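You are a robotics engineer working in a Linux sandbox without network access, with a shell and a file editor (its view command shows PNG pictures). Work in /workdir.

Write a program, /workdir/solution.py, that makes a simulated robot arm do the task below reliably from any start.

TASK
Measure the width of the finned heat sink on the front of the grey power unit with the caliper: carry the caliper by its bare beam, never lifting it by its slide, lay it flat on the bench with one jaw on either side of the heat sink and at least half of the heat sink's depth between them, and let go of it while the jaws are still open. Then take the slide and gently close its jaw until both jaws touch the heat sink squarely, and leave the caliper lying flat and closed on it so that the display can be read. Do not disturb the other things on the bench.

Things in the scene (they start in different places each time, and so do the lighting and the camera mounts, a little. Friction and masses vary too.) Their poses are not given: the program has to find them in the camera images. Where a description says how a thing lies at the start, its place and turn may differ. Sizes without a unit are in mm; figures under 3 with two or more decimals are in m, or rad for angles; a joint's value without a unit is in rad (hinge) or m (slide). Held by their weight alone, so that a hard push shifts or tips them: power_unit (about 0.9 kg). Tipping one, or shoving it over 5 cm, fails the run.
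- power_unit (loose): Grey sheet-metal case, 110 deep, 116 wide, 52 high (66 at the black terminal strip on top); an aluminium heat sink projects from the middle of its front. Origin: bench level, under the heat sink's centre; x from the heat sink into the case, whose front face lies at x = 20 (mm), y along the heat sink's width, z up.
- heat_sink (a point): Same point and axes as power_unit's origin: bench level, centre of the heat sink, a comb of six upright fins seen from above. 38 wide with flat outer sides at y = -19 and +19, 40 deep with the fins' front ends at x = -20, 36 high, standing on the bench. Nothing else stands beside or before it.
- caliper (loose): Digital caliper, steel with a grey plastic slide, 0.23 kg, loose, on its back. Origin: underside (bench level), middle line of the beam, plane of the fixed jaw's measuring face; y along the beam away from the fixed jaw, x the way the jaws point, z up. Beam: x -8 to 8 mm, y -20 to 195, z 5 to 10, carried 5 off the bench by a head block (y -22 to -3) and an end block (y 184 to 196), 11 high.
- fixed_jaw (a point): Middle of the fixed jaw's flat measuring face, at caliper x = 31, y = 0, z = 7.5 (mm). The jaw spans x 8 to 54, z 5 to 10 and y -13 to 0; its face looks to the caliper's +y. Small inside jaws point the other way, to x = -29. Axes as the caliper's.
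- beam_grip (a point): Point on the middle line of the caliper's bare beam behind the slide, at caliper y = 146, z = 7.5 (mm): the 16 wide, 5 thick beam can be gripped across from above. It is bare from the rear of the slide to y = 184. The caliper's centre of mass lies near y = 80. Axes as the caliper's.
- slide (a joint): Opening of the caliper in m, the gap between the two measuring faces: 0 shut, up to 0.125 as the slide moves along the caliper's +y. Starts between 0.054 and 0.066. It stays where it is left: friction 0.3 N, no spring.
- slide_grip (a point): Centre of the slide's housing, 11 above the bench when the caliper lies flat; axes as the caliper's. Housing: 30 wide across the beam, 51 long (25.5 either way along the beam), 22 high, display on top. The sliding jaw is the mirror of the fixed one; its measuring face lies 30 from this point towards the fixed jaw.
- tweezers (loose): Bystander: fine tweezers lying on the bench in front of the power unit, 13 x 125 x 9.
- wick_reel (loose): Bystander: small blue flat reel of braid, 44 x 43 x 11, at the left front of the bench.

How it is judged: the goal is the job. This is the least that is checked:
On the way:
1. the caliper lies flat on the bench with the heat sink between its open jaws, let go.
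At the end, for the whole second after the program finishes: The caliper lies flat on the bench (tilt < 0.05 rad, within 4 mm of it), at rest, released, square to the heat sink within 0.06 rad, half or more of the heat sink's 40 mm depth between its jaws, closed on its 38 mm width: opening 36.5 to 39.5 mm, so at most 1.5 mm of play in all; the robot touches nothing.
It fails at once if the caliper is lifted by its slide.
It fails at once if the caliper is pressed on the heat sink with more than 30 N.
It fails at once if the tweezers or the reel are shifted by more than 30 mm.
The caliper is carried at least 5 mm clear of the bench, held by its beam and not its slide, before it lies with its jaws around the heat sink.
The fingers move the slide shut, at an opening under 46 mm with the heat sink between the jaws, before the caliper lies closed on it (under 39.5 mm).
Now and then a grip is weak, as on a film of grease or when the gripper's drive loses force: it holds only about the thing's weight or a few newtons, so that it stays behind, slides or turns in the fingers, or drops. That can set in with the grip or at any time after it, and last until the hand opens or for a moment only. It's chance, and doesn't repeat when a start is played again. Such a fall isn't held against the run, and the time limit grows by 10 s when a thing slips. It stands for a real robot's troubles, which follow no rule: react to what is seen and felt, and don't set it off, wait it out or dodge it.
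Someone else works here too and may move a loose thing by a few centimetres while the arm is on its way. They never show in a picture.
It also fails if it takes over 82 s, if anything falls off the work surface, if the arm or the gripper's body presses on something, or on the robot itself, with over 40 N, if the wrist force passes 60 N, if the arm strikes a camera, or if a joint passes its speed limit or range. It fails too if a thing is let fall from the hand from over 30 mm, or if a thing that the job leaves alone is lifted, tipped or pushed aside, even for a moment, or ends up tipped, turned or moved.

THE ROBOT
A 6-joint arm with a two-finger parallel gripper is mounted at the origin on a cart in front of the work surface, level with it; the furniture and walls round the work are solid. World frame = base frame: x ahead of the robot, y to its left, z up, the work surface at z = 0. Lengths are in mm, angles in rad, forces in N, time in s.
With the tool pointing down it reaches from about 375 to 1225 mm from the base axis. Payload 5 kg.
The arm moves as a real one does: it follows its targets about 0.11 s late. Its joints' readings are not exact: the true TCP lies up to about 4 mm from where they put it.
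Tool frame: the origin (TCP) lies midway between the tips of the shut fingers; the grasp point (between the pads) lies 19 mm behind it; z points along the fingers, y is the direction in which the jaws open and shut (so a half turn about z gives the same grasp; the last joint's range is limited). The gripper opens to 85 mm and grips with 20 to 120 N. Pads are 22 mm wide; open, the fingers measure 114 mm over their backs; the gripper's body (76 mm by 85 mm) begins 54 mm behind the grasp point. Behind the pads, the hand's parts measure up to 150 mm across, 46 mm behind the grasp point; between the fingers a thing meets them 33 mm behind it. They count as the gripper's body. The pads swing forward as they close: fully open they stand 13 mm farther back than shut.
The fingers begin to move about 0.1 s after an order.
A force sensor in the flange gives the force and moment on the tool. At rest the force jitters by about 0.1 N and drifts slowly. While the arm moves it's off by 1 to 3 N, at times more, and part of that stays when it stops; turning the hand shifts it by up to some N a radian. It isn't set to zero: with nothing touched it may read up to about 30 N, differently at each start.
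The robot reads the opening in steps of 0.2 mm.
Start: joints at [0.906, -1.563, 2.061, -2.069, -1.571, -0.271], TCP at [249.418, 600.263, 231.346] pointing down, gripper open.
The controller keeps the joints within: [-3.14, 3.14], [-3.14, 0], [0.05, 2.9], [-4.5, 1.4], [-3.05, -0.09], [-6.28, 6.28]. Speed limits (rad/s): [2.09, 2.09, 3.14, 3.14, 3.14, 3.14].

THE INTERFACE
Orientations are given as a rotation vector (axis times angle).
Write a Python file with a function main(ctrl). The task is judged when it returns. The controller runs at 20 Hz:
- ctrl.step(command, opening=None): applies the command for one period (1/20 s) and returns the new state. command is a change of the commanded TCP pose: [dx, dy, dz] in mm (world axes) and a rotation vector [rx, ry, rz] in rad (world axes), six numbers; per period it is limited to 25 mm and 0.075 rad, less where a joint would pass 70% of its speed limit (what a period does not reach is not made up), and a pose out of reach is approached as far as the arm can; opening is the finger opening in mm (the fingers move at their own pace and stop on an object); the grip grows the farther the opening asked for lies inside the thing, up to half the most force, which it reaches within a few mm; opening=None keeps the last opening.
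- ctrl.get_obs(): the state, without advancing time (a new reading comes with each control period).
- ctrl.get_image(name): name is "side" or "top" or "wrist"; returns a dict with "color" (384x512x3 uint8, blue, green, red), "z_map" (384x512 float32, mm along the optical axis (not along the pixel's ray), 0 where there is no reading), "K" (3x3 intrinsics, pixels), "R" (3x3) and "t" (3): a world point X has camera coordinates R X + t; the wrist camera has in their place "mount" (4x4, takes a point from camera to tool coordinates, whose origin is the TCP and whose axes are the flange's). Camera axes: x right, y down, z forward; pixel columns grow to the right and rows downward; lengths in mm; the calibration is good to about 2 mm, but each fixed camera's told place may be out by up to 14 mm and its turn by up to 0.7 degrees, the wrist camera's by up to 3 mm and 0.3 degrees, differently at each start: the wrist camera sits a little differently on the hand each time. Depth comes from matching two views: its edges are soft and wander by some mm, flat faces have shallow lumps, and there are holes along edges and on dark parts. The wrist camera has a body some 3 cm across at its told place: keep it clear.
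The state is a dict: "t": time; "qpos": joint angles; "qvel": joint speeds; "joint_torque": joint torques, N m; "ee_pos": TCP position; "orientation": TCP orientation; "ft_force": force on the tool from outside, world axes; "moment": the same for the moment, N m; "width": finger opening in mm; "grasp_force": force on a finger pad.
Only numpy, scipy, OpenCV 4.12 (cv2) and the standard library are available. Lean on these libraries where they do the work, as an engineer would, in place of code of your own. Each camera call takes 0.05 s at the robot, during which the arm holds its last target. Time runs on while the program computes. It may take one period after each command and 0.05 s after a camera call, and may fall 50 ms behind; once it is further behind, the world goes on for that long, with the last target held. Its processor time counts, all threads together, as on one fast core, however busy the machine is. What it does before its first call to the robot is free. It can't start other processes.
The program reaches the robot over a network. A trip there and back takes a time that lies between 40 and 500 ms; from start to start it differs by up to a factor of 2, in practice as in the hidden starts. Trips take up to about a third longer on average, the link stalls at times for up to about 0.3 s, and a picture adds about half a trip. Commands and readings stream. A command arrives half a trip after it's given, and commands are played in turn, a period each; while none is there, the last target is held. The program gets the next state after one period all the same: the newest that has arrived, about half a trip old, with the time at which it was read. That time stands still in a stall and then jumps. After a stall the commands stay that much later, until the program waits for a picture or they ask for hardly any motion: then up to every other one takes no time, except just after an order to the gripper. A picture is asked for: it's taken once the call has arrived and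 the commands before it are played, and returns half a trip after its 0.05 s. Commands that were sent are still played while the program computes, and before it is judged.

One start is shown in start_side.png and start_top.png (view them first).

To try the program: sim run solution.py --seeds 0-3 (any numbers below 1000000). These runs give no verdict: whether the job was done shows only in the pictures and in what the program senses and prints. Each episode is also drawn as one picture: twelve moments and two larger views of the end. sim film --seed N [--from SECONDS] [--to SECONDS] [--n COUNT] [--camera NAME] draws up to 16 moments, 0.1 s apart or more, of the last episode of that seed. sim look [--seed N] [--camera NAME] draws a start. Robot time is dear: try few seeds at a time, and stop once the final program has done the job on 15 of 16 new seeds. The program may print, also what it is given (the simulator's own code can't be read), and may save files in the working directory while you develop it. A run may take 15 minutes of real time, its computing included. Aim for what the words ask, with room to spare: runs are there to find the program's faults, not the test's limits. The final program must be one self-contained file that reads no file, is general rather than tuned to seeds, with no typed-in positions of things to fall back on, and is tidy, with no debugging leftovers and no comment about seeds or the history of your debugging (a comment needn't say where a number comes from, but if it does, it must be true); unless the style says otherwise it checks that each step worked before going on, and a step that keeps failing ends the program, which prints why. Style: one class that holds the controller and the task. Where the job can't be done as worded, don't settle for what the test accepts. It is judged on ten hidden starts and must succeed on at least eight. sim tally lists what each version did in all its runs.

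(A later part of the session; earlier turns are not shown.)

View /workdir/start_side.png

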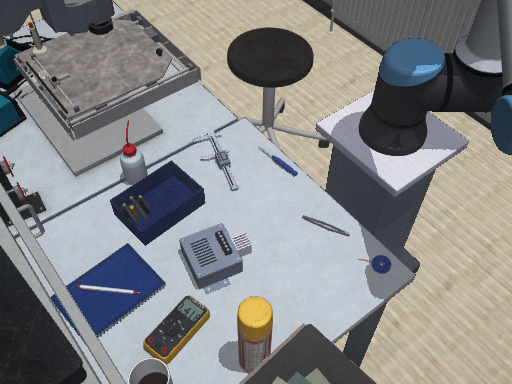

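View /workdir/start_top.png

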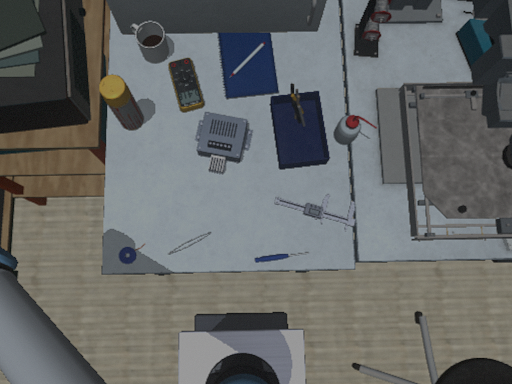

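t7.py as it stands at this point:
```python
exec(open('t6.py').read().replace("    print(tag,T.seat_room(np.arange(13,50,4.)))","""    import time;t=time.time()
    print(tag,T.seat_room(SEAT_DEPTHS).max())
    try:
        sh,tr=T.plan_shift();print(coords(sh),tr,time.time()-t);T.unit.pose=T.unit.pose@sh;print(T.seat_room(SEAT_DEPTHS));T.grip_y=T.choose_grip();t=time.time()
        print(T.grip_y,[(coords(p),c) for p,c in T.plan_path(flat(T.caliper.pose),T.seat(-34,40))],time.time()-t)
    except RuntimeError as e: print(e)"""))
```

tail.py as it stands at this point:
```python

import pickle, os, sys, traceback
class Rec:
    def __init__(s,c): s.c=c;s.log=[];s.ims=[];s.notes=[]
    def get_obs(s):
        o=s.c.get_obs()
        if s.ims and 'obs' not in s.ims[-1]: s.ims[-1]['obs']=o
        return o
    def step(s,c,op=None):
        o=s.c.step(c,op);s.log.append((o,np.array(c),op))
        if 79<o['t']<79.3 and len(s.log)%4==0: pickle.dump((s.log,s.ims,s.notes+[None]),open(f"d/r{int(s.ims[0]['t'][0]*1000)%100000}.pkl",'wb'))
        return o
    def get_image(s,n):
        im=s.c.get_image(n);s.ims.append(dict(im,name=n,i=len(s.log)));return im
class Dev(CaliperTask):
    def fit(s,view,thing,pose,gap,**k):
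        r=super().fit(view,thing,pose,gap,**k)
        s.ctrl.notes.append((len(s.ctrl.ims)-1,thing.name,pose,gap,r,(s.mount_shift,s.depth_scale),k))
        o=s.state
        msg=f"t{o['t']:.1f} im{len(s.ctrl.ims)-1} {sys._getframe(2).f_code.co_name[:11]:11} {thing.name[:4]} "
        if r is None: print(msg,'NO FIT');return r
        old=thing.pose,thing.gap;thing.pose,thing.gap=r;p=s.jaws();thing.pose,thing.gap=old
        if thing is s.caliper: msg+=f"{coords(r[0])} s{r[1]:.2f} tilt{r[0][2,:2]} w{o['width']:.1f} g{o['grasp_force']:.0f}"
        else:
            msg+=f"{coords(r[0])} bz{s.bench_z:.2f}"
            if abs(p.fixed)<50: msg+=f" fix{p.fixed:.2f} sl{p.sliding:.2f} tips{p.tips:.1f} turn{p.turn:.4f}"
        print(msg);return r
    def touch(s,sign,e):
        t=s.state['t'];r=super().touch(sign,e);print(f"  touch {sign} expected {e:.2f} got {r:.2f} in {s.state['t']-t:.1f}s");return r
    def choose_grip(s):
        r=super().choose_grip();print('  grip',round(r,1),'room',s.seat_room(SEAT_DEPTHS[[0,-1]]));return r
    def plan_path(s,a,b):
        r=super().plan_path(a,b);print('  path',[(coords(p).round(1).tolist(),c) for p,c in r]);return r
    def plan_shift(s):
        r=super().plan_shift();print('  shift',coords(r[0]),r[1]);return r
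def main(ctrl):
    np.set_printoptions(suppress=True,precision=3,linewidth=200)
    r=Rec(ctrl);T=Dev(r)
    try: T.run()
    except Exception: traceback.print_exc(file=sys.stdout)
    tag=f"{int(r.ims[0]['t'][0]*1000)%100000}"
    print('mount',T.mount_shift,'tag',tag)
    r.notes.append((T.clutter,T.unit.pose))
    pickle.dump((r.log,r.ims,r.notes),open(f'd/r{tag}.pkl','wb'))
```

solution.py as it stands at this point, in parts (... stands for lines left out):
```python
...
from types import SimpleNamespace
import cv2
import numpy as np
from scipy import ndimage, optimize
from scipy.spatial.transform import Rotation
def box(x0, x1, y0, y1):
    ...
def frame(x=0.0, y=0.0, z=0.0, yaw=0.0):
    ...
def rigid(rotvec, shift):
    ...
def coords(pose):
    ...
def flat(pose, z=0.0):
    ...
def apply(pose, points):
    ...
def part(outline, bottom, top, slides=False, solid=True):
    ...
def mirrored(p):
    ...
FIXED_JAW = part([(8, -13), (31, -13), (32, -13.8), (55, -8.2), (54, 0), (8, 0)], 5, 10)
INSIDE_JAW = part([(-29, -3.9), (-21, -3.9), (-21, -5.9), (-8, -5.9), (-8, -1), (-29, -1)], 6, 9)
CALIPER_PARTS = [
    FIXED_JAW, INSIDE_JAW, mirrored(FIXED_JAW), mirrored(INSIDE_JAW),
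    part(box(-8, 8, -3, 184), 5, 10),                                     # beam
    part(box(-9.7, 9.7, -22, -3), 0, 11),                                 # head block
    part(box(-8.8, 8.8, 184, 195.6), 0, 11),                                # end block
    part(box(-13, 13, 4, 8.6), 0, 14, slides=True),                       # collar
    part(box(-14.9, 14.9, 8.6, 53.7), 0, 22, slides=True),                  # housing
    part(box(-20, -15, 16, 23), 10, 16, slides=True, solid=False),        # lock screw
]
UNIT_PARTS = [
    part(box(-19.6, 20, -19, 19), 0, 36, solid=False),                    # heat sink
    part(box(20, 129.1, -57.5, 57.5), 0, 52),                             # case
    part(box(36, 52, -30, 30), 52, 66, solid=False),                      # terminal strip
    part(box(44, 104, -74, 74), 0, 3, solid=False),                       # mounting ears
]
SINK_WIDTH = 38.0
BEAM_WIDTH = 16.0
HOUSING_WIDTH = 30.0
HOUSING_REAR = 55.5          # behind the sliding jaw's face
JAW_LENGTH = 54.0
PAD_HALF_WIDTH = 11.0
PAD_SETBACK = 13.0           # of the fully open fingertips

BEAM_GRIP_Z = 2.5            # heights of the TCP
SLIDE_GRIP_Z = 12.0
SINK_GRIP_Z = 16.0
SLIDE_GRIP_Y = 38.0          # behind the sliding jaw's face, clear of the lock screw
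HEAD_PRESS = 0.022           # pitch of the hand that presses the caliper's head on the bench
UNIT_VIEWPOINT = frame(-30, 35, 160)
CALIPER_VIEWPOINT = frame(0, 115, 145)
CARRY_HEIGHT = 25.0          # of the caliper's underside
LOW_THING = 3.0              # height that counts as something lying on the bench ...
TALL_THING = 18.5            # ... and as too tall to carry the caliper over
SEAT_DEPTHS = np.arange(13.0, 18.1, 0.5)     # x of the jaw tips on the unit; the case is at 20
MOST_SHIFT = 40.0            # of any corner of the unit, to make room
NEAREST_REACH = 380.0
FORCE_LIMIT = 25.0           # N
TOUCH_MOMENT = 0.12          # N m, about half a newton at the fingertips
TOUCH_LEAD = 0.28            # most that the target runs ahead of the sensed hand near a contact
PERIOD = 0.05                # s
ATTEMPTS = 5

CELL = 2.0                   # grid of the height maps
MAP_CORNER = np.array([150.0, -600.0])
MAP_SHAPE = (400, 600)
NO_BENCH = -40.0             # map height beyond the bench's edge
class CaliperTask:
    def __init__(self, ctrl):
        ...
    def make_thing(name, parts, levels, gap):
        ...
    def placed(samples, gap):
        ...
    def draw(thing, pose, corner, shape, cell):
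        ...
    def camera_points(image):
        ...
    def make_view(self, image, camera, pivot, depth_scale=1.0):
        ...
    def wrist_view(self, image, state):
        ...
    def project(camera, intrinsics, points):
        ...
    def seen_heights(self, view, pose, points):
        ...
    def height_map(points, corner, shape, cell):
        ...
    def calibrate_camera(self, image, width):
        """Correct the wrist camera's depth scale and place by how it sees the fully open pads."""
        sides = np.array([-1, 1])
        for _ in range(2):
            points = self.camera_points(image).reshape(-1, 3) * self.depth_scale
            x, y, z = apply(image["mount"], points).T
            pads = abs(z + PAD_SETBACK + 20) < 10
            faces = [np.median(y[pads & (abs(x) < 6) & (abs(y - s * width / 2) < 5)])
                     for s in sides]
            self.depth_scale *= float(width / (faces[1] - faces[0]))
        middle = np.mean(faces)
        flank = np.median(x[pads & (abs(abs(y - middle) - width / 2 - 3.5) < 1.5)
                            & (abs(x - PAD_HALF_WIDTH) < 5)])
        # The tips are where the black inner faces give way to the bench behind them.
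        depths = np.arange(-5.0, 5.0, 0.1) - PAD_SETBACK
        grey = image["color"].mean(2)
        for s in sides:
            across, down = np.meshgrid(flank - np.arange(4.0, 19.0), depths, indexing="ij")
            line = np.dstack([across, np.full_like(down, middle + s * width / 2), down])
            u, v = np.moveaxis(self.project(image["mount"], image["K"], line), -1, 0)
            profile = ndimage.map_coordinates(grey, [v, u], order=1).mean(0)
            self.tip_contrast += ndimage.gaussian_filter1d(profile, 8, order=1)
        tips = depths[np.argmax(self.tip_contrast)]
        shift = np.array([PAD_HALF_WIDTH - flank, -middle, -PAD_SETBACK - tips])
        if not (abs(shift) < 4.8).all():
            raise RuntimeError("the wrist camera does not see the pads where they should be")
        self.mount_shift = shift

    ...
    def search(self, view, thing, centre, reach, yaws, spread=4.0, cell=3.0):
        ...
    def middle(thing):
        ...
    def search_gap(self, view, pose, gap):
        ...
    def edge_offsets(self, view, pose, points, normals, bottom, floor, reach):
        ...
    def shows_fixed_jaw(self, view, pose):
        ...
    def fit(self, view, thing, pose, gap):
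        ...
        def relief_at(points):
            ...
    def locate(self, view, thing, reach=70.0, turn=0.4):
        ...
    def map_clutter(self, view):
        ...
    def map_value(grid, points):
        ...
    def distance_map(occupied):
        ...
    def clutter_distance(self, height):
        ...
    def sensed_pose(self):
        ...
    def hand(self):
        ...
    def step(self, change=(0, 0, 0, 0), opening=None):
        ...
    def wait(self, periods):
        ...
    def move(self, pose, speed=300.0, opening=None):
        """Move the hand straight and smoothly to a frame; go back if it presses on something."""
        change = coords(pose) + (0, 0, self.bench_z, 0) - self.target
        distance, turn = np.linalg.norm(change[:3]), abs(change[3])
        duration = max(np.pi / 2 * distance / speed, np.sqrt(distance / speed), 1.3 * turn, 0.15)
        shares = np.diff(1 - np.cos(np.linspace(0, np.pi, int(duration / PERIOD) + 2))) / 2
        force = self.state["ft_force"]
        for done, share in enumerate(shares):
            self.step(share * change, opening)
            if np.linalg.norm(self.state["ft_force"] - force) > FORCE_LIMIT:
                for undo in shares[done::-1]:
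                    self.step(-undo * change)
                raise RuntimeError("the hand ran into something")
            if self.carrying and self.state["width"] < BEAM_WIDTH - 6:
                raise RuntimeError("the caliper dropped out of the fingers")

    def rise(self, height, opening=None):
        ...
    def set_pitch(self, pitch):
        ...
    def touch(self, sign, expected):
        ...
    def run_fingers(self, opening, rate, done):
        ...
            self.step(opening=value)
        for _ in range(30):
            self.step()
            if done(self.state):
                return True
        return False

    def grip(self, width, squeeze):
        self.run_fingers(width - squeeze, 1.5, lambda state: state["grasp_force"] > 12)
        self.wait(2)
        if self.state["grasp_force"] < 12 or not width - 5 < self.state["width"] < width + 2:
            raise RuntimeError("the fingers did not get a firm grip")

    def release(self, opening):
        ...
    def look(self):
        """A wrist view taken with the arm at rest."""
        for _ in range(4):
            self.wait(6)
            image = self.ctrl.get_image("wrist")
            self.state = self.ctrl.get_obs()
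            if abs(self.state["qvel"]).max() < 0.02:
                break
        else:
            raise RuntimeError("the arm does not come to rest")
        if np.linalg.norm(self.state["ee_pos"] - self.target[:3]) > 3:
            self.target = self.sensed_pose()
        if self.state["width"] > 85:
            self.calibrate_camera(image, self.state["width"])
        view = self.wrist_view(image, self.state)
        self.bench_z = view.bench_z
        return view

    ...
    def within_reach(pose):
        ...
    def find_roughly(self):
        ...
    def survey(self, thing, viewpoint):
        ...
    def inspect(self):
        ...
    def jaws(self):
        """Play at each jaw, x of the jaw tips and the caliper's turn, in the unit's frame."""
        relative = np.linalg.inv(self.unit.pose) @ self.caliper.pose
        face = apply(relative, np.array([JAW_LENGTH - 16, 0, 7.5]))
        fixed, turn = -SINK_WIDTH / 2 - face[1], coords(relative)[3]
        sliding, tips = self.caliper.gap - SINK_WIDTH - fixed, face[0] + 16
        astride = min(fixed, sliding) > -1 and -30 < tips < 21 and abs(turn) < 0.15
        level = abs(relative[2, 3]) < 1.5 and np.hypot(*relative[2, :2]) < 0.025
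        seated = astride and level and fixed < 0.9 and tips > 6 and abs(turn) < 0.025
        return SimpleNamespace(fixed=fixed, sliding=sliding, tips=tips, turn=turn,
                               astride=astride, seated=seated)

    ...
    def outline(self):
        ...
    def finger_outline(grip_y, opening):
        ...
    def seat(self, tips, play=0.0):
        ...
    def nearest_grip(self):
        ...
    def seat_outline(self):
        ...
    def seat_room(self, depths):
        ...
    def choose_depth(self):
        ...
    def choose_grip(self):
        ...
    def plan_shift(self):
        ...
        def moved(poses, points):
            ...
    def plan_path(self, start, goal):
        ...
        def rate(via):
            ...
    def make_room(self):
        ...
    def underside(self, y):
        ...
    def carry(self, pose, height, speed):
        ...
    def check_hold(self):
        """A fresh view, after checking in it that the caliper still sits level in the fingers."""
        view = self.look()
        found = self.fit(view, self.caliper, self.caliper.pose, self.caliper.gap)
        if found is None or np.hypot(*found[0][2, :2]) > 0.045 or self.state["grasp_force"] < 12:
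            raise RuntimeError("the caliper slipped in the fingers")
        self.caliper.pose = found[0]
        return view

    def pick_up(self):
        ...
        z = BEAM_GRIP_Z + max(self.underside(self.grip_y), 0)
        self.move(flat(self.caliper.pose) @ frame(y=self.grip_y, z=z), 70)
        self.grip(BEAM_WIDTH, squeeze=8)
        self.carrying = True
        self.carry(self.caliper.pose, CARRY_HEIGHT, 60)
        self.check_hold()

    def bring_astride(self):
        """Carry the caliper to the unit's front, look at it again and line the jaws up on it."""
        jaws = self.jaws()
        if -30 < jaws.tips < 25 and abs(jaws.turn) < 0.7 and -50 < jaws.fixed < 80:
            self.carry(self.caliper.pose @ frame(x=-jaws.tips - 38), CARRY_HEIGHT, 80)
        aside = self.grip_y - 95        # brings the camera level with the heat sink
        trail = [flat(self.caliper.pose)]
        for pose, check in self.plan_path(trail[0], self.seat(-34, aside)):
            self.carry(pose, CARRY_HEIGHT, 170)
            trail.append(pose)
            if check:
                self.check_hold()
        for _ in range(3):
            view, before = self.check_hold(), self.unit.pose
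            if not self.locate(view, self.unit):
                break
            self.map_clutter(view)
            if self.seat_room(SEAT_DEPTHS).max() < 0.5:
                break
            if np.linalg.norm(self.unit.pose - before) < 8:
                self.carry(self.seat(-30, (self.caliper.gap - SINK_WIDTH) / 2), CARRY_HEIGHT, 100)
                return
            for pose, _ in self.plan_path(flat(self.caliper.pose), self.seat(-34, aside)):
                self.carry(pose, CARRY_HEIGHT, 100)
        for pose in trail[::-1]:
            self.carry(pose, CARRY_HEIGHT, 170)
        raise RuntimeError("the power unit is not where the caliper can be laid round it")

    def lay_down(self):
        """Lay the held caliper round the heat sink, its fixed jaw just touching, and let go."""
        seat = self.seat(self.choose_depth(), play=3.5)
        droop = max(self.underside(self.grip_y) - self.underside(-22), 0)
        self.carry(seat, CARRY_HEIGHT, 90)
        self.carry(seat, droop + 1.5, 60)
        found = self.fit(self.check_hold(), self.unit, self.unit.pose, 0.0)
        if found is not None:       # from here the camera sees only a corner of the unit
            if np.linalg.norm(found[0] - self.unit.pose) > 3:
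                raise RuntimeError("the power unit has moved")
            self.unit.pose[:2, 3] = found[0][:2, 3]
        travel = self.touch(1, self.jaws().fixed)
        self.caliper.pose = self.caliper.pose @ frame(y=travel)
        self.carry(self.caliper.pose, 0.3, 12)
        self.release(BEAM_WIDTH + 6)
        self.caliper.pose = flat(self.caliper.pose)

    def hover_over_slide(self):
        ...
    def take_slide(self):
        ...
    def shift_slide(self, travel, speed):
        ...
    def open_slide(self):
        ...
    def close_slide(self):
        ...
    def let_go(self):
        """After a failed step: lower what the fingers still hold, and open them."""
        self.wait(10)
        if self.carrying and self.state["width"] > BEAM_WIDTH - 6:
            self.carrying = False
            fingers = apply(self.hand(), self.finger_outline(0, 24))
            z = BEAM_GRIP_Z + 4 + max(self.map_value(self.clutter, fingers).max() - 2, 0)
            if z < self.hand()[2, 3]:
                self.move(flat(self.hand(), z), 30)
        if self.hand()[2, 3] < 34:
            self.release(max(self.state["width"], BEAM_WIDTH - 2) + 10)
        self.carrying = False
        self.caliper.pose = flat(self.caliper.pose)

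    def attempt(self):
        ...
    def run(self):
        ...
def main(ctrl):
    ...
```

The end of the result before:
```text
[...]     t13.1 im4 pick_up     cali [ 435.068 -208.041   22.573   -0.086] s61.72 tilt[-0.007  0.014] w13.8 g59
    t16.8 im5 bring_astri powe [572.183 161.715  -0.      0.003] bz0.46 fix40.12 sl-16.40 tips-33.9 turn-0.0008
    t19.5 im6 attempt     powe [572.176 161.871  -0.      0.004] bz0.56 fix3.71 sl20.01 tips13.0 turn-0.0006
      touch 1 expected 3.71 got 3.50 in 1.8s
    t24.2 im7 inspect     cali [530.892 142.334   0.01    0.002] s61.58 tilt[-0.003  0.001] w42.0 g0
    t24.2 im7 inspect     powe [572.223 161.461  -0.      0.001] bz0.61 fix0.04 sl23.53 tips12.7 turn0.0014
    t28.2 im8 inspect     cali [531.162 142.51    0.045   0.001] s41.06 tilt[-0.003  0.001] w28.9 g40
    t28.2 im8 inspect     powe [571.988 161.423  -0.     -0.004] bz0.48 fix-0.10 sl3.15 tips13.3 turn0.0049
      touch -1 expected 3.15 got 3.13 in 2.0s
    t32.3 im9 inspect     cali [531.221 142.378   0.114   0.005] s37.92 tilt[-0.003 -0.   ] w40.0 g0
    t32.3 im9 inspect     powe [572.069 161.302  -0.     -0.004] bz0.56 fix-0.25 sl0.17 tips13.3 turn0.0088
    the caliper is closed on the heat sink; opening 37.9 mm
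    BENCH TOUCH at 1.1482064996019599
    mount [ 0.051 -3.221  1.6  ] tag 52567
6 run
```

```bash
cd /workdir; python3 - <<'E'
s=open('solution.py').read()
def rep(a,b):
    global s
    assert s.count(a)==1,(a,s.count(a))
    s=s.replace(a,b)
rep("BEAM_GRIP_Z = 2.5 ","BEAM_GRIP_Z = 3.0 ")
rep("TOUCH_MOMENT =","FIRM_GRIP = 12.0             # N\nTOUCH_MOMENT =")
s=s.replace('["grasp_force"] > 12','["grasp_force"] > FIRM_GRIP').replace('["grasp_force"] < 12','["grasp_force"] < FIRM_GRIP')
rep('''        sides = np.array([-1, 1])
''','''        sides, scale = np.array([-1, 1]), 1.0
''')
rep("reshape(-1, 3) * self.depth_scale","reshape(-1, 3) * scale")
rep("self.depth_scale *= float(","scale *= float(")
rep('''        # The tips are where''','''        if not (abs(scale - 1) < 0.03 and np.isfinite(flank)):
            raise RuntimeError("the wrist camera does not see the pads where they should be")
        # The tips are where''')
rep("np.arange(-5.0, 5.0, 0.1)","np.arange(-6.0, 6.0, 0.1)")
a=s.index("        shift = np.array([PAD_HALF_WIDTH - flank");b=s.index("    # ---",a)
s=s[:a]+'''        self.mount_shift = np.array([PAD_HALF_WIDTH - flank, -middle, -PAD_SETBACK - tips])
        self.depth_scale = scale

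'''+s[b:]
rep('self.state["width"] > 85','self.state["width"] > 84')
rep('''            if self.carrying and self.state["width"] < BEAM_WIDTH - 6:
                raise RuntimeError("the caliper dropped out of the fingers")
''','''            if self.carrying and not self.holds(BEAM_WIDTH):
                raise RuntimeError("the grip on the beam gave way")
''')
rep('''    def grip(self, width, squeeze):''','''    def holds(self, width):
        return self.state["grasp_force"] > FIRM_GRIP and -5 < self.state["width"] - width < 2

    def grip(self, width, squeeze):''')
rep('''        if self.state["grasp_force"] < FIRM_GRIP or not width - 5 < self.state["width"] < width + 2:''','''        if not self.holds(width):''')
rep('''> 0.045 or self.state["grasp_force"] < FIRM_GRIP:''','''> 0.045 or not self.holds(BEAM_WIDTH):''')
rep("and -30 < tips < 21 and","and -18 < tips < 21 and")
rep('''        for pose in trail[::-1]:
            self.carry(pose, CARRY_HEIGHT, 170)
''','''        for pose in trail[::-1]:
            self.carry(pose, CARRY_HEIGHT, 170)
        self.check_hold()
        self.set_down(40)
''')
rep('''        self.carry(self.caliper.pose, 0.3, 12)
        self.release(BEAM_WIDTH + 6)
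        self.caliper.pose = flat(self.caliper.pose)
''','''        self.set_down(12)
''')
rep('''    def bring_astride(self):''','''    def set_down(self, speed):
        self.carry(self.caliper.pose, 0.3, speed)
        self.release(BEAM_WIDTH + 6)
        self.caliper.pose = flat(self.caliper.pose)

    def bring_astride(self):''')
rep('''            fingers = apply(self.hand(), self.finger_outline(0, 24))
            z = BEAM_GRIP_Z + 4 + max(self.map_value(self.clutter, fingers).max() - 2, 0)
''','''            # The tips stay above the top of the beam, which may yet fall out under them.
            fingers = apply(self.hand(), self.finger_outline(0, BEAM_WIDTH + 8))
            z = max(self.map_value(self.clutter, fingers).max(), FIXED_JAW.top) + 1.5
''')
open('solution.py','w').write(s)
E
cat > inj.py <<'E'
class Inj(Dev):
    fault=None
    def find_roughly(s):
        super().find_roughly();s.n=0;s.done=False
    def step(s,change=(0,0,0,0),opening=None):
        names=[sys._getframe(k).f_code.co_name for k in range(1,4)]
        where,n,op,dur=FAULT
        if where in names and s.carrying and not s.done:
            s.n+=1
            if s.n==n: print('INJECT',s.state['t']);s.left=dur;s.done=True;opening=op
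        elif s.done and s.left>0:
            s.left-=1
            if s.left==0: opening=8
        super().step(change,opening)
    def pick_up(s):
        super().pick_up()
        if SHIFT is not None and not hasattr(s,'sh'): s.sh=1;s.unit.pose=s.unit.pose@frame(*SHIFT);print('INJECT unit')
Dev=Inj
E
sed -i 's/super().fit(/CaliperTask.fit(s,/' tail.py
go(){ (cat solution.py tail.py inj.py; echo "FAULT=$2; SHIFT=$3") > dev$1.py; sim run dev$1.py --seeds $1 > o$1.txt; cut -c1-200 o$1.txt | grep -v -E 'inspect +powe|picture'; }
go 106 "('bring_astride',22,22,6)" "(-22,18,0,0.1)"; go 107 "('lay_down',8,22,6)" None;  go 108 "('bring_astride',15,15.9,5)" "(20,-20,0,-0.12)"
```

```text
seed 106: ran (2.73 s, 0.79 s of it while the program computed)
  peaks (forces smoothed over 0.04 s; joint_speed as a share of its limit): {'wrist_N': 0.03, 'joint_speed': 0.0}
  printed:
    Traceback (most recent call last):
      File "/workdir/dev106.py", line 967, in main
        try: T.run()
             ~~~~~^^
      File "/workdir/dev106.py", line 909, in run
        self.find_roughly()
        ~~~~~~~~~~~~~~~~~^^
      File "/workdir/dev106.py", line 976, in find_roughly
        super().find_roughly();s.n=0;s.done=False
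        ~~~~~~~~~~~~~~~~~~~~^^
      File "/workdir/dev106.py", line 558, in find_roughly
        self.move(self.within_reach(self.unit.pose @ frame(-70, 35, self.target[2])), 450)
        ~~~~~~~~~^^^^^^^^^^^^^^^^^^^^^^^^^^^^^^^^^^^^^^^^^^^^^^^^^^^^^^^^^^^^^^^^^^^^^^^^^
      File "/workdir/dev106.py", line 455, in move
        self.step(share * change, opening)
        ~~~~~~~~~^^^^^^^^^^^^^^^^^^^^^^^^^
      File "/workdir/dev106.py", line 983, in step
        elif s.done and s.left>0:
             ^^^^^^
    AttributeError: 'Inj' object has no attribute 'done'
    mount [0. 0. 0.] tag 76861
1 run
seed 107: ran (2.46 s, 0.8 s of it while the program computed)
  peaks (forces smoothed over 0.04 s; joint_speed as a share of its limit): {'wrist_N': 0.03, 'joint_speed': 0.0}
  printed:
    Traceback (most recent call last):
      File "/workdir/dev107.py", line 967, in main
        try: T.run()
             ~~~~~^^
      File "/workdir/dev107.py", line 909, in run
        self.find_roughly()
        ~~~~~~~~~~~~~~~~~^^
      File "/workdir/dev107.py", line 976, in find_roughly
        super().find_roughly();s.n=0;s.done=False
        ~~~~~~~~~~~~~~~~~~~~^^
      File "/workdir/dev107.py", line 558, in find_roughly
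        self.move(self.within_reach(self.unit.pose @ frame(-70, 35, self.target[2])), 450)
        ~~~~~~~~~^^^^^^^^^^^^^^^^^^^^^^^^^^^^^^^^^^^^^^^^^^^^^^^^^^^^^^^^^^^^^^^^^^^^^^^^^
      File "/workdir/dev107.py", line 455, in move
        self.step(share * change, opening)
        ~~~~~~~~~^^^^^^^^^^^^^^^^^^^^^^^^^
      File "/workdir/dev107.py", line 983, in step
        elif s.done and s.left>0:
             ^^^^^^
    AttributeError: 'Inj' object has no attribute 'done'
    mount [0. 0. 0.] tag 62944
1 run
seed 108: ran (2.42 s, 0.7 s of it while the program computed)
  peaks (forces smoothed over 0.04 s; joint_speed as a share of its limit): {'wrist_N': 0.03, 'joint_speed': 0.0}
  printed:
    Traceback (most recent call last):
      File "/workdir/dev108.py", line 967, in main
        try: T.run()
             ~~~~~^^
      File "/workdir/dev108.py", line 909, in run
        self.find_roughly()
        ~~~~~~~~~~~~~~~~~^^
      File "/workdir/dev108.py", line 976, in find_roughly
        super().find_roughly();s.n=0;s.done=False
        ~~~~~~~~~~~~~~~~~~~~^^
      File "/workdir/dev108.py", line 558, in find_roughly
        self.move(self.within_reach(self.unit.pose @ frame(-70, 35, self.target[2])), 450)
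        ~~~~~~~~~^^^^^^^^^^^^^^^^^^^^^^^^^^^^^^^^^^^^^^^^^^^^^^^^^^^^^^^^^^^^^^^^^^^^^^^^^
      File "/workdir/dev108.py", line 455, in move
        self.step(share * change, opening)
        ~~~~~~~~~^^^^^^^^^^^^^^^^^^^^^^^^^
      File "/workdir/dev108.py", line 983, in step
        elif s.done and s.left>0:
             ^^^^^^
    AttributeError: 'Inj' object has no attribute 'done'
    mount [0. 0. 0.] tag 95250
1 run
```

```bash
cd /workdir; sed -i 's/    fault=None/    n=0;done=False/' inj.py
cat > go.sh <<'E'
(cat solution.py tail.py inj.py; echo "FAULT=$2; SHIFT=$3") > dev$1.py; sim run dev$1.py --seeds $1 > o$1.txt; cut -c1-200 o$1.txt | grep -v -E 'inspect +powe|picture'
E
bash go.sh 106 "('bring_astride',22,22,6)" "(-22,18,0,0.1)"; bash go.sh 107 "('lay_down',8,22,6)" None; bash go.sh 108 "('bring_astride',15,15.9,5)" "(20,-20,0,-0.12)"
```

```text
seed 106: ran (54.15 s, 1.64 s of it while the program computed)
  peaks (forces smoothed over 0.04 s; joint_speed as a share of its limit): {'wrist_N': 8.22, 'joint_speed': 0.34}
  printed:
    t6.3 im1 survey      powe [463.006  98.484  -0.     -0.025] bz1.09
    t9.1 im2 survey      cali [ 444.13  -279.532    0.139   -0.472] s57.91 tilt[-0.004 -0.   ] w85.5 g0
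      grip 130.4 room [3.    3.394]
    t10.8 im3 pick_up     cali [ 443.894 -279.016    0.18    -0.47 ] s57.91 tilt[-0.004 -0.001] w26.0 g0
    t14.0 im4 pick_up     cali [ 443.838 -278.701   23.035   -0.471] s57.91 tilt[-0.002  0.012] w13.8 g59
    INJECT unit
      path [([418.8, -218.7, 0.0, -0.2], False), ([390.3, -91.2, 0.0, -0.1], True), ([357.8, 56.2, 0.0, 0.1], False)]
    INJECT 15.2583
    attempt 1 failed: the grip on the beam gave way
    t19.9 im5 survey      powe  NO FIT
    t19.9 im5 survey      powe [462.273  99.235   0.     -0.025] bz0.98
    t21.9 im6 survey      cali  NO FIT
    t21.9 im6 survey      cali [ 416.627 -208.901    0.296   -0.16 ] s57.91 tilt[-0.003 -0.002] w24.0 g0
    t23.3 im7 survey      cali [ 417.186 -209.229    0.143   -0.155] s58.00 tilt[-0.006 -0.001] w24.0 g0
      grip 130.5 room [3.394 6.194]
    t25.0 im8 pick_up     cali [ 416.76  -208.684    0.135   -0.157] s58.00 tilt[-0.001 -0.   ] w26.0 g0
    t28.4 im9 pick_up     cali [ 416.541 -208.534   23.004   -0.159] s58.00 tilt[-0.     0.011] w13.5 g59
      path [([384.9, -85.9, 0.0, -0.1], True), ([363.8, -3.9, 0.0, -0.0], False), ([372.9, 46.9, 0.0, -0.0], False)]
    t30.6 im10 bring_astri cali [384.895 -85.943  23.573  -0.077] s58.00 tilt[-0.006  0.012] w13.5 g59
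    t32.9 im11 bring_astri cali [373.014  46.902  23.397  -0.024] s58.00 tilt[-0.004  0.012] w13.5 g59
    t32.9 im11 bring_astri powe [462.176  99.282   0.     -0.03 ] bz0.52 fix35.90 sl-15.91 tips-33.5 turn0.0056
    t35.9 im12 lay_down    cali [423.844  77.98    1.88   -0.031] s58.00 tilt[-0.006  0.011] w13.5 g59
    t35.9 im12 attempt     powe [462.075  99.489   0.     -0.023] bz0.55 fix3.78 sl16.21 tips16.3 turn-0.0081
      touch 1 expected 3.78 got 3.93 in 2.8s
    t42.0 im13 inspect     cali [424.197  81.489   0.165  -0.031] s58.05 tilt[-0.002 -0.001] w42.0 g0
    t46.2 im14 inspect     cali [424.352  81.496   0.063  -0.033] s40.53 tilt[-0.003  0.   ] w28.9 g40
      touch -1 expected 2.68 got 2.60 in 2.5s
    t51.3 im15 inspect     cali [424.256  81.169   0.134  -0.031] s38.33 tilt[-0.005 -0.   ] w40.0 g0
    the caliper is closed on the heat sink; opening 38.3 mm
    mount [ 0.21  -0.792  1.9  ] tag 76861
1 run
seed 107: ran (45.18 s, 1.31 s of it while the program computed)
  peaks (forces smoothed over 0.04 s; joint_speed as a share of its limit): {'wrist_N': 8.22, 'joint_speed': 0.32}
  printed:
    t5.7 im1 survey      powe [512.218 112.887  -0.      0.109] bz0.92
    t8.1 im2 survey      cali [ 430.379 -286.06     0.142   -0.109] s56.03 tilt[-0.003 -0.001] w85.5 g0
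      grip 128.5 room [27.775 32.557]
    t9.7 im3 pick_up     cali [ 430.499 -285.552    0.19    -0.107] s56.03 tilt[-0.007 -0.001] w26.0 g0
    t12.6 im4 pick_up     cali [ 430.71  -285.376   22.691   -0.105] s56.03 tilt[-0.004  0.014] w13.5 g59
      path [([443.6, -148.6, 0.0, -0.1], False), ([437.5, -55.9, 0.0, -0.0], True), ([430.5, 51.1, 0.0, 0.1], False)]
    t15.6 im5 bring_astri cali [437.515 -55.922  23.167  -0.005] s56.03 tilt[-0.007  0.014] w13.5 g59
    t17.4 im6 bring_astri cali [430.548  51.077  23.27    0.109] s56.03 tilt[-0.006  0.014] w13.5 g59
    t17.4 im6 bring_astri powe [511.558 113.913  -0.      0.115] bz0.65 fix34.46 sl-16.43 tips-33.6 turn-0.0057
    INJECT 18.325
    attempt 1 failed: the grip on the beam gave way
    t22.1 im7 survey      powe [511.382 112.71   -0.      0.111] bz1.34 fix2.55 sl15.48 tips11.8 turn0.0037
    t23.3 im8 survey      cali [452.966  81.663   0.01    0.144] s56.27 tilt[-0.009  0.001] w24.0 g0
      grip 128.8 room [28.594 31.781]
    t24.7 im9 pick_up     cali [452.729  82.086   0.09    0.145] s56.27 tilt[-0.004  0.   ] w26.0 g0
    t27.7 im10 pick_up     cali [452.898  82.227  22.554   0.146] s56.27 tilt[-0.003  0.015] w13.5 g59
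    t29.5 im11 lay_down    cali [472.979  85.914   2.033   0.111] s56.27 tilt[-0.004  0.014] w13.5 g59
    t29.5 im11 attempt     powe [511.807 114.262  -0.      0.117] bz0.56 fix4.95 sl13.32 tips12.2 turn-0.0057
      touch 1 expected 4.97 got 4.88 in 2.2s
    t34.8 im12 inspect     cali [472.315  90.387  -0.02    0.108] s56.04 tilt[-0.004  0.001] w42.0 g0
    t38.4 im13 inspect     cali [472.94   90.61   -0.037   0.108] s40.89 tilt[0.004 0.002] w28.9 g40
      touch -1 expected 2.98 got 3.00 in 2.0s
    t42.5 im14 inspect     cali [472.737  90.477   0.012   0.11 ] s37.85 tilt[-0.009  0.001] w40.0 g0
    the caliper is closed on the heat sink; opening 37.8 mm
    mount [ 0.452 -1.462 -0.1  ] tag 62944
1 run
seed 108: ran (48.13 s, 1.57 s of it while the program computed)
  peaks (forces smoothed over 0.04 s; joint_speed as a share of its limit): {'wrist_N': 7.56, 'joint_speed': 0.32}; upsets: ['caliper was moved 27 mm at 7.6 s']
  printed:
    t6.1 im1 survey      powe [512.666  54.115  -0.     -0.084] bz1.58
    t8.5 im2 survey      cali [ 406.479 -307.707    0.057   -0.155] s59.78 tilt[0. 0.] w85.5 g0
      grip 132.3 room [73. 79.]
    t10.1 im3 pick_up     cali [ 406.599 -307.523    0.152   -0.156] s59.78 tilt[-0.003  0.   ] w26.0 g0
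    t13.2 im4 pick_up     cali [ 406.373 -307.256   22.485   -0.156] s59.78 tilt[-0.004  0.015] w13.5 g59
    INJECT unit
      path [([433.3, -4.7, 0.0, -0.2], False)]
    INJECT 14.0
    attempt 1 failed: the grip on the beam gave way
    t18.9 im5 survey      powe  NO FIT
    t18.9 im5 survey      powe [512.467  54.127  -0.     -0.086] bz1.59
    t20.7 im6 survey      cali [ 415.374 -201.821    0.021   -0.17 ] s59.48 tilt[-0.002  0.   ] w24.0 g0
      grip 132.0 room [71.394 77.394]
    t22.2 im7 pick_up     cali [ 415.504 -201.341    0.179   -0.172] s59.48 tilt[-0.005 -0.001] w26.0 g0
    t25.4 im8 pick_up     cali [ 415.228 -201.095   22.539   -0.171] s59.48 tilt[-0.006  0.015] w13.5 g59
      path [([420.0, 6.0, 0.0, -0.1], False)]
    t28.2 im9 bring_astri cali [419.977   5.949  23.142  -0.087] s59.48 tilt[-0.007  0.014] w13.5 g59
    t28.2 im9 bring_astri powe [512.688  54.622  -0.     -0.08 ] bz1.02 fix37.33 sl-15.85 tips-34.5 turn-0.0071
    t30.9 im10 lay_down    cali [469.969  35.514   1.694  -0.081] s59.48 tilt[-0.003  0.015] w13.5 g59
    t30.9 im10 attempt     powe [512.546  55.1    -0.     -0.084] bz1.00 fix4.08 sl17.40 tips13.2 turn0.0032
      touch 1 expected 4.07 got 4.32 in 2.8s
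    t36.8 im11 inspect     cali [470.44   39.389   0.067  -0.081] s59.52 tilt[-0.001  0.   ] w42.0 g0
    t41.0 im12 inspect     cali [470.477  39.539   0.004  -0.085] s40.56 tilt[-0.003  0.002] w28.9 g39
      touch -1 expected 2.92 got 2.87 in 2.1s
    t45.4 im13 inspect     cali [470.389  39.194   0.078  -0.082] s38.01 tilt[-0.  0.] w40.0 g0
    the caliper is closed on the heat sink; opening 38.0 mm
    mount [ 2.429 -0.204 -0.8  ] tag 95250
1 run
```

```bash
cd /workdir; cat >> inj.py <<'E'
def run(s):
    CaliperTask.run(s)
    if FAULT[0]=='reopen': s.open_slide();print('reopened',s.caliper.gap,s.jaws())
Inj.run=run
E
bash go.sh 109 "('reopen',1,1,1)" "(24,-20,0,0.12)"; bash go.sh 110 "('none',1,1,1)" "(-25,25,0,-0.1)"
```

```text
seed 109: stopped at 82.00 s: out of time (82.0 s, 1.99 s of it while the program computed)
  peaks (forces smoothed over 0.04 s; joint_speed as a share of its limit): {'wrist_N': 14.11, 'joint_speed': 0.4}
  printed:
    t6.2 im1 survey      powe [453.788 243.121  -0.     -0.096] bz1.09
    t9.3 im2 survey      cali [ 482.33  -250.939    0.077   -0.124] s60.60 tilt[-0.004 -0.   ] w85.5 g0
    t12.4 im3 survey      powe [455.49  243.7    -0.     -0.088] bz1.40
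      shift [ 8. -6.  0. -0.] 10.0
    something lies where the caliper must go: sliding the unit 10 mm
    t14.0 im4 make_room   powe [455.427 244.097  -0.     -0.091] bz0.99
    t20.9 im5 survey      powe [460.919 236.221  -0.     -0.087] bz1.31
      grip 133.1 room [1. 1.]
    t24.4 im6 pick_up     cali [ 482.829 -250.046    0.191   -0.124] s60.60 tilt[ 0.001 -0.001] w26.0 g0
    t27.5 im7 pick_up     cali [ 482.216 -249.682   22.877   -0.128] s60.60 tilt[-0.001  0.013] w13.5 g59
    INJECT unit
      path [([439.3, -99.3, 0.0, -0.1], True), ([390.2, 72.7, 0.0, -0.0], False), ([397.0, 154.2, 0.0, 0.0], False)]
    t29.8 im8 bring_astri cali [439.442 -99.406  23.546  -0.089] s60.60 tilt[-0.     0.012] w13.5 g59
    t33.1 im9 bring_astri cali [397.092 150.061  23.648   0.033] s60.60 tilt[-0.005  0.01 ] w13.5 g59
    t33.1 im9 bring_astri powe  NO FIT
    t33.1 im9 bring_astri powe [461.495 237.014  -0.     -0.089] bz0.75
      path [([374.2, 148.1, 0.0, -0.0], False), ([368.8, 188.0, 0.0, -0.1], False)]
    t35.1 im10 bring_astri cali [368.811 187.814  23.724  -0.088] s60.60 tilt[-0.008  0.009] w13.5 g59
    t35.1 im10 bring_astri powe [461.329 237.11   -0.     -0.086] bz0.79 fix38.22 sl-15.62 tips-33.9 turn-0.0016
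    t40.4 im11 bring_astri cali  NO FIT
    attempt 1 failed: the caliper slipped in the fingers
    t46.3 im12 survey      powe [468.104 230.677  -0.     -0.027] bz1.35
    t49.3 im13 survey      cali  NO FIT
    t49.3 im13 survey      cali [ 483.766 -246.145    0.11    -0.113] s66.37 tilt[-0.009 -0.001] w24.0 g0
      grip 138.9 room [4.6   9.788]
    t50.9 im14 pick_up     cali [ 484.133 -245.546    0.103   -0.112] s66.37 tilt[-0.002  0.   ] w26.0 g0
    t54.0 im15 pick_up     cali [ 483.758 -245.262   22.739   -0.113] s66.37 tilt[-0.001  0.012] w13.5 g59
      path [([434.1, -155.9, 0.0, -0.1], True), ([297.5, 89.8, 0.0, -0.1], False), ([378.5, 170.2, 0.0, -0.0], False)]
    t56.0 im16 bring_astri cali [ 433.966 -155.968   23.289   -0.103] s66.37 tilt[-0.004  0.014] w13.5 g59
    t60.5 im17 bring_astri cali [378.553 170.132  23.528  -0.026] s66.37 tilt[-0.004  0.01 ] w13.5 g59
    t60.5 im17 bring_astri powe [468.449 231.181  -0.     -0.03 ] bz0.75 fix44.66 sl-16.29 tips-34.0 turn0.0038
    t63.4 im18 lay_down    cali [430.625 209.95    1.441  -0.032] s66.37 tilt[-0.006  0.012] w13.5 g59
    t63.4 im18 attempt     powe [468.49  231.456  -0.     -0.021] bz0.81 fix3.79 sl24.58 tips16.6 turn-0.0108
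      touch 1 expected 3.79 got 4.16 in 3.2s
    t69.6 im19 inspect     cali [430.922 213.227   0.091  -0.031] s66.51 tilt[-0.003 -0.   ] w42.0 g0
    t74.0 im20 inspect     cali [431.085 213.579   0.079  -0.034] s40.99 tilt[-0.002  0.   ] w28.9 g39
      touch -1 expected 3.27 got 3.26 in 2.2s
    t78.6 im21 inspect     cali [430.965 213.017   0.142  -0.029] s38.06 tilt[-0.003 -0.001] w40.0 g0
    the caliper is closed on the heat sink; opening 38.1 mm
1 run
seed 110: ran (56.38 s, 1.62 s of it while the program computed)
  peaks (forces smoothed over 0.04 s; joint_speed as a share of its limit): {'wrist_N': 8.09, 'joint_speed': 0.31}
  printed:
    t5.9 im1 survey      powe [536.555  78.63   -0.     -0.009] bz1.49
    t7.9 im2 survey      cali [ 471.324 -192.008    0.015   -0.022] s55.14 tilt[0.002 0.   ] w85.5 g0
      grip 127.6 room [63. 67.]
    t9.6 im3 pick_up     cali [ 471.46  -191.234    0.193   -0.022] s55.14 tilt[-0.007 -0.001] w26.0 g0
    t12.8 im4 pick_up     cali [ 471.17  -191.035   22.622   -0.023] s55.14 tilt[-0.004  0.015] w13.5 g59
    INJECT unit
      path [([416.4, -13.6, 0.0, -0.1], True), ([407.9, 13.8, 0.0, -0.1], False), ([418.7, 62.1, 0.0, -0.1], False)]
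    t15.4 im5 bring_astri cali [416.466 -13.691  23.383  -0.097] s55.14 tilt[-0.003  0.013] w13.5 g59
    t17.2 im6 bring_astri cali [418.573  62.101  23.439  -0.11 ] s55.14 tilt[-0.006  0.012] w13.5 g59
    t17.2 im6 bring_astri powe  NO FIT
    t17.2 im6 bring_astri powe  NO FIT
    t21.0 im7 bring_astri cali [ 471.221 -190.931   23.261   -0.021] s55.14 tilt[-0.006  0.013] w13.5 g59
    attempt 1 failed: the power unit is not where the caliper can be laid round it
    t26.8 im8 survey      powe  NO FIT
    t26.8 im8 survey      powe [536.302  79.009  -0.     -0.005] bz1.46
    t28.9 im9 survey      cali [ 470.82  -191.96     0.021   -0.025] s55.64 tilt[-0.001  0.   ] w32.0 g0
      grip 128.1 room [64.575 68.575]
    t30.4 im10 pick_up     cali [ 471.105 -191.296    0.114   -0.023] s55.64 tilt[-0.003  0.   ] w26.0 g0
    t33.7 im11 pick_up     cali [ 470.841 -191.126   22.574   -0.024] s55.64 tilt[-0.     0.015] w13.5 g59
      path [([441.9, -103.6, 0.0, -0.0], False), ([448.0, 27.3, 0.0, -0.0], False)]
    t36.8 im12 bring_astri cali [448.104  27.262  23.29   -0.005] s55.64 tilt[-0.002  0.013] w13.5 g59
    t36.8 im12 bring_astri powe [536.62   79.644  -0.     -0.004] bz0.87 fix33.88 sl-16.25 tips-34.3 turn-0.0004
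    t39.6 im13 lay_down    cali [495.472  57.496   1.585  -0.005] s55.64 tilt[-0.     0.014] w13.5 g59
    t39.6 im13 attempt     powe [536.54   79.734  -0.     -0.004] bz0.86 fix3.56 sl14.08 tips13.0 turn-0.0016
      touch 1 expected 3.56 got 3.52 in 2.3s
    t45.0 im14 inspect     cali [495.418  60.985   0.078  -0.006] s55.06 tilt[-0.001  0.   ] w42.0 g0
    t49.0 im15 inspect     cali [495.602  60.909   0.042  -0.006] s40.71 tilt[-0.004  0.001] w28.9 g39
      touch -1 expected 2.86 got 2.83 in 2.2s
    t53.7 im16 inspect     cali [495.445  60.737   0.056  -0.004] s37.92 tilt[-0.002  0.   ] w40.0 g0
    the caliper is closed on the heat sink; opening 37.9 mm
    mount [ 2.013 -0.458  2.5  ] tag 80847
1 run
```

```bash
cd /workdir; t=$(ls -t d | sed -n 2p | tr -dc 0-9); echo $t; python3 t7.py $t:3 $t:5 2>&1 | tail -8
```

View /workdir/m.png

```text
87781
87781 -1.0
[ 8. -6.  0. -0.] 10.0 0.11959409713745117
[3.   3.   3.   3.   4.6  4.6  5.   5.   6.19 6.19 7.  ]
133.0993495205598 [(array([ 431.97, -155.41,    0.  ,   -0.11]), True), (array([293.5 , 107.32,   0.  ,  -0.09]), False), (array([370.09, 185.98,   0.  ,  -0.09]), False)] 0.12453579902648926
87781 1.0
[ 2.07  3.    0.   -0.05] 6.031442216978307 0.11752462387084961
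[3.39 3.39 3.39 4.6  4.6  5.39 6.19 6.19 6.19 7.   7.  ]
133.0993495205598 [(array([ 431.47, -152.68,    0.  ,   -0.13]), True), (array([291.62, 117.53,   0.  ,  -0.14]), False), (array([368.02, 192.57,   0.  ,  -0.14]), False)] 0.12006402015686035
```

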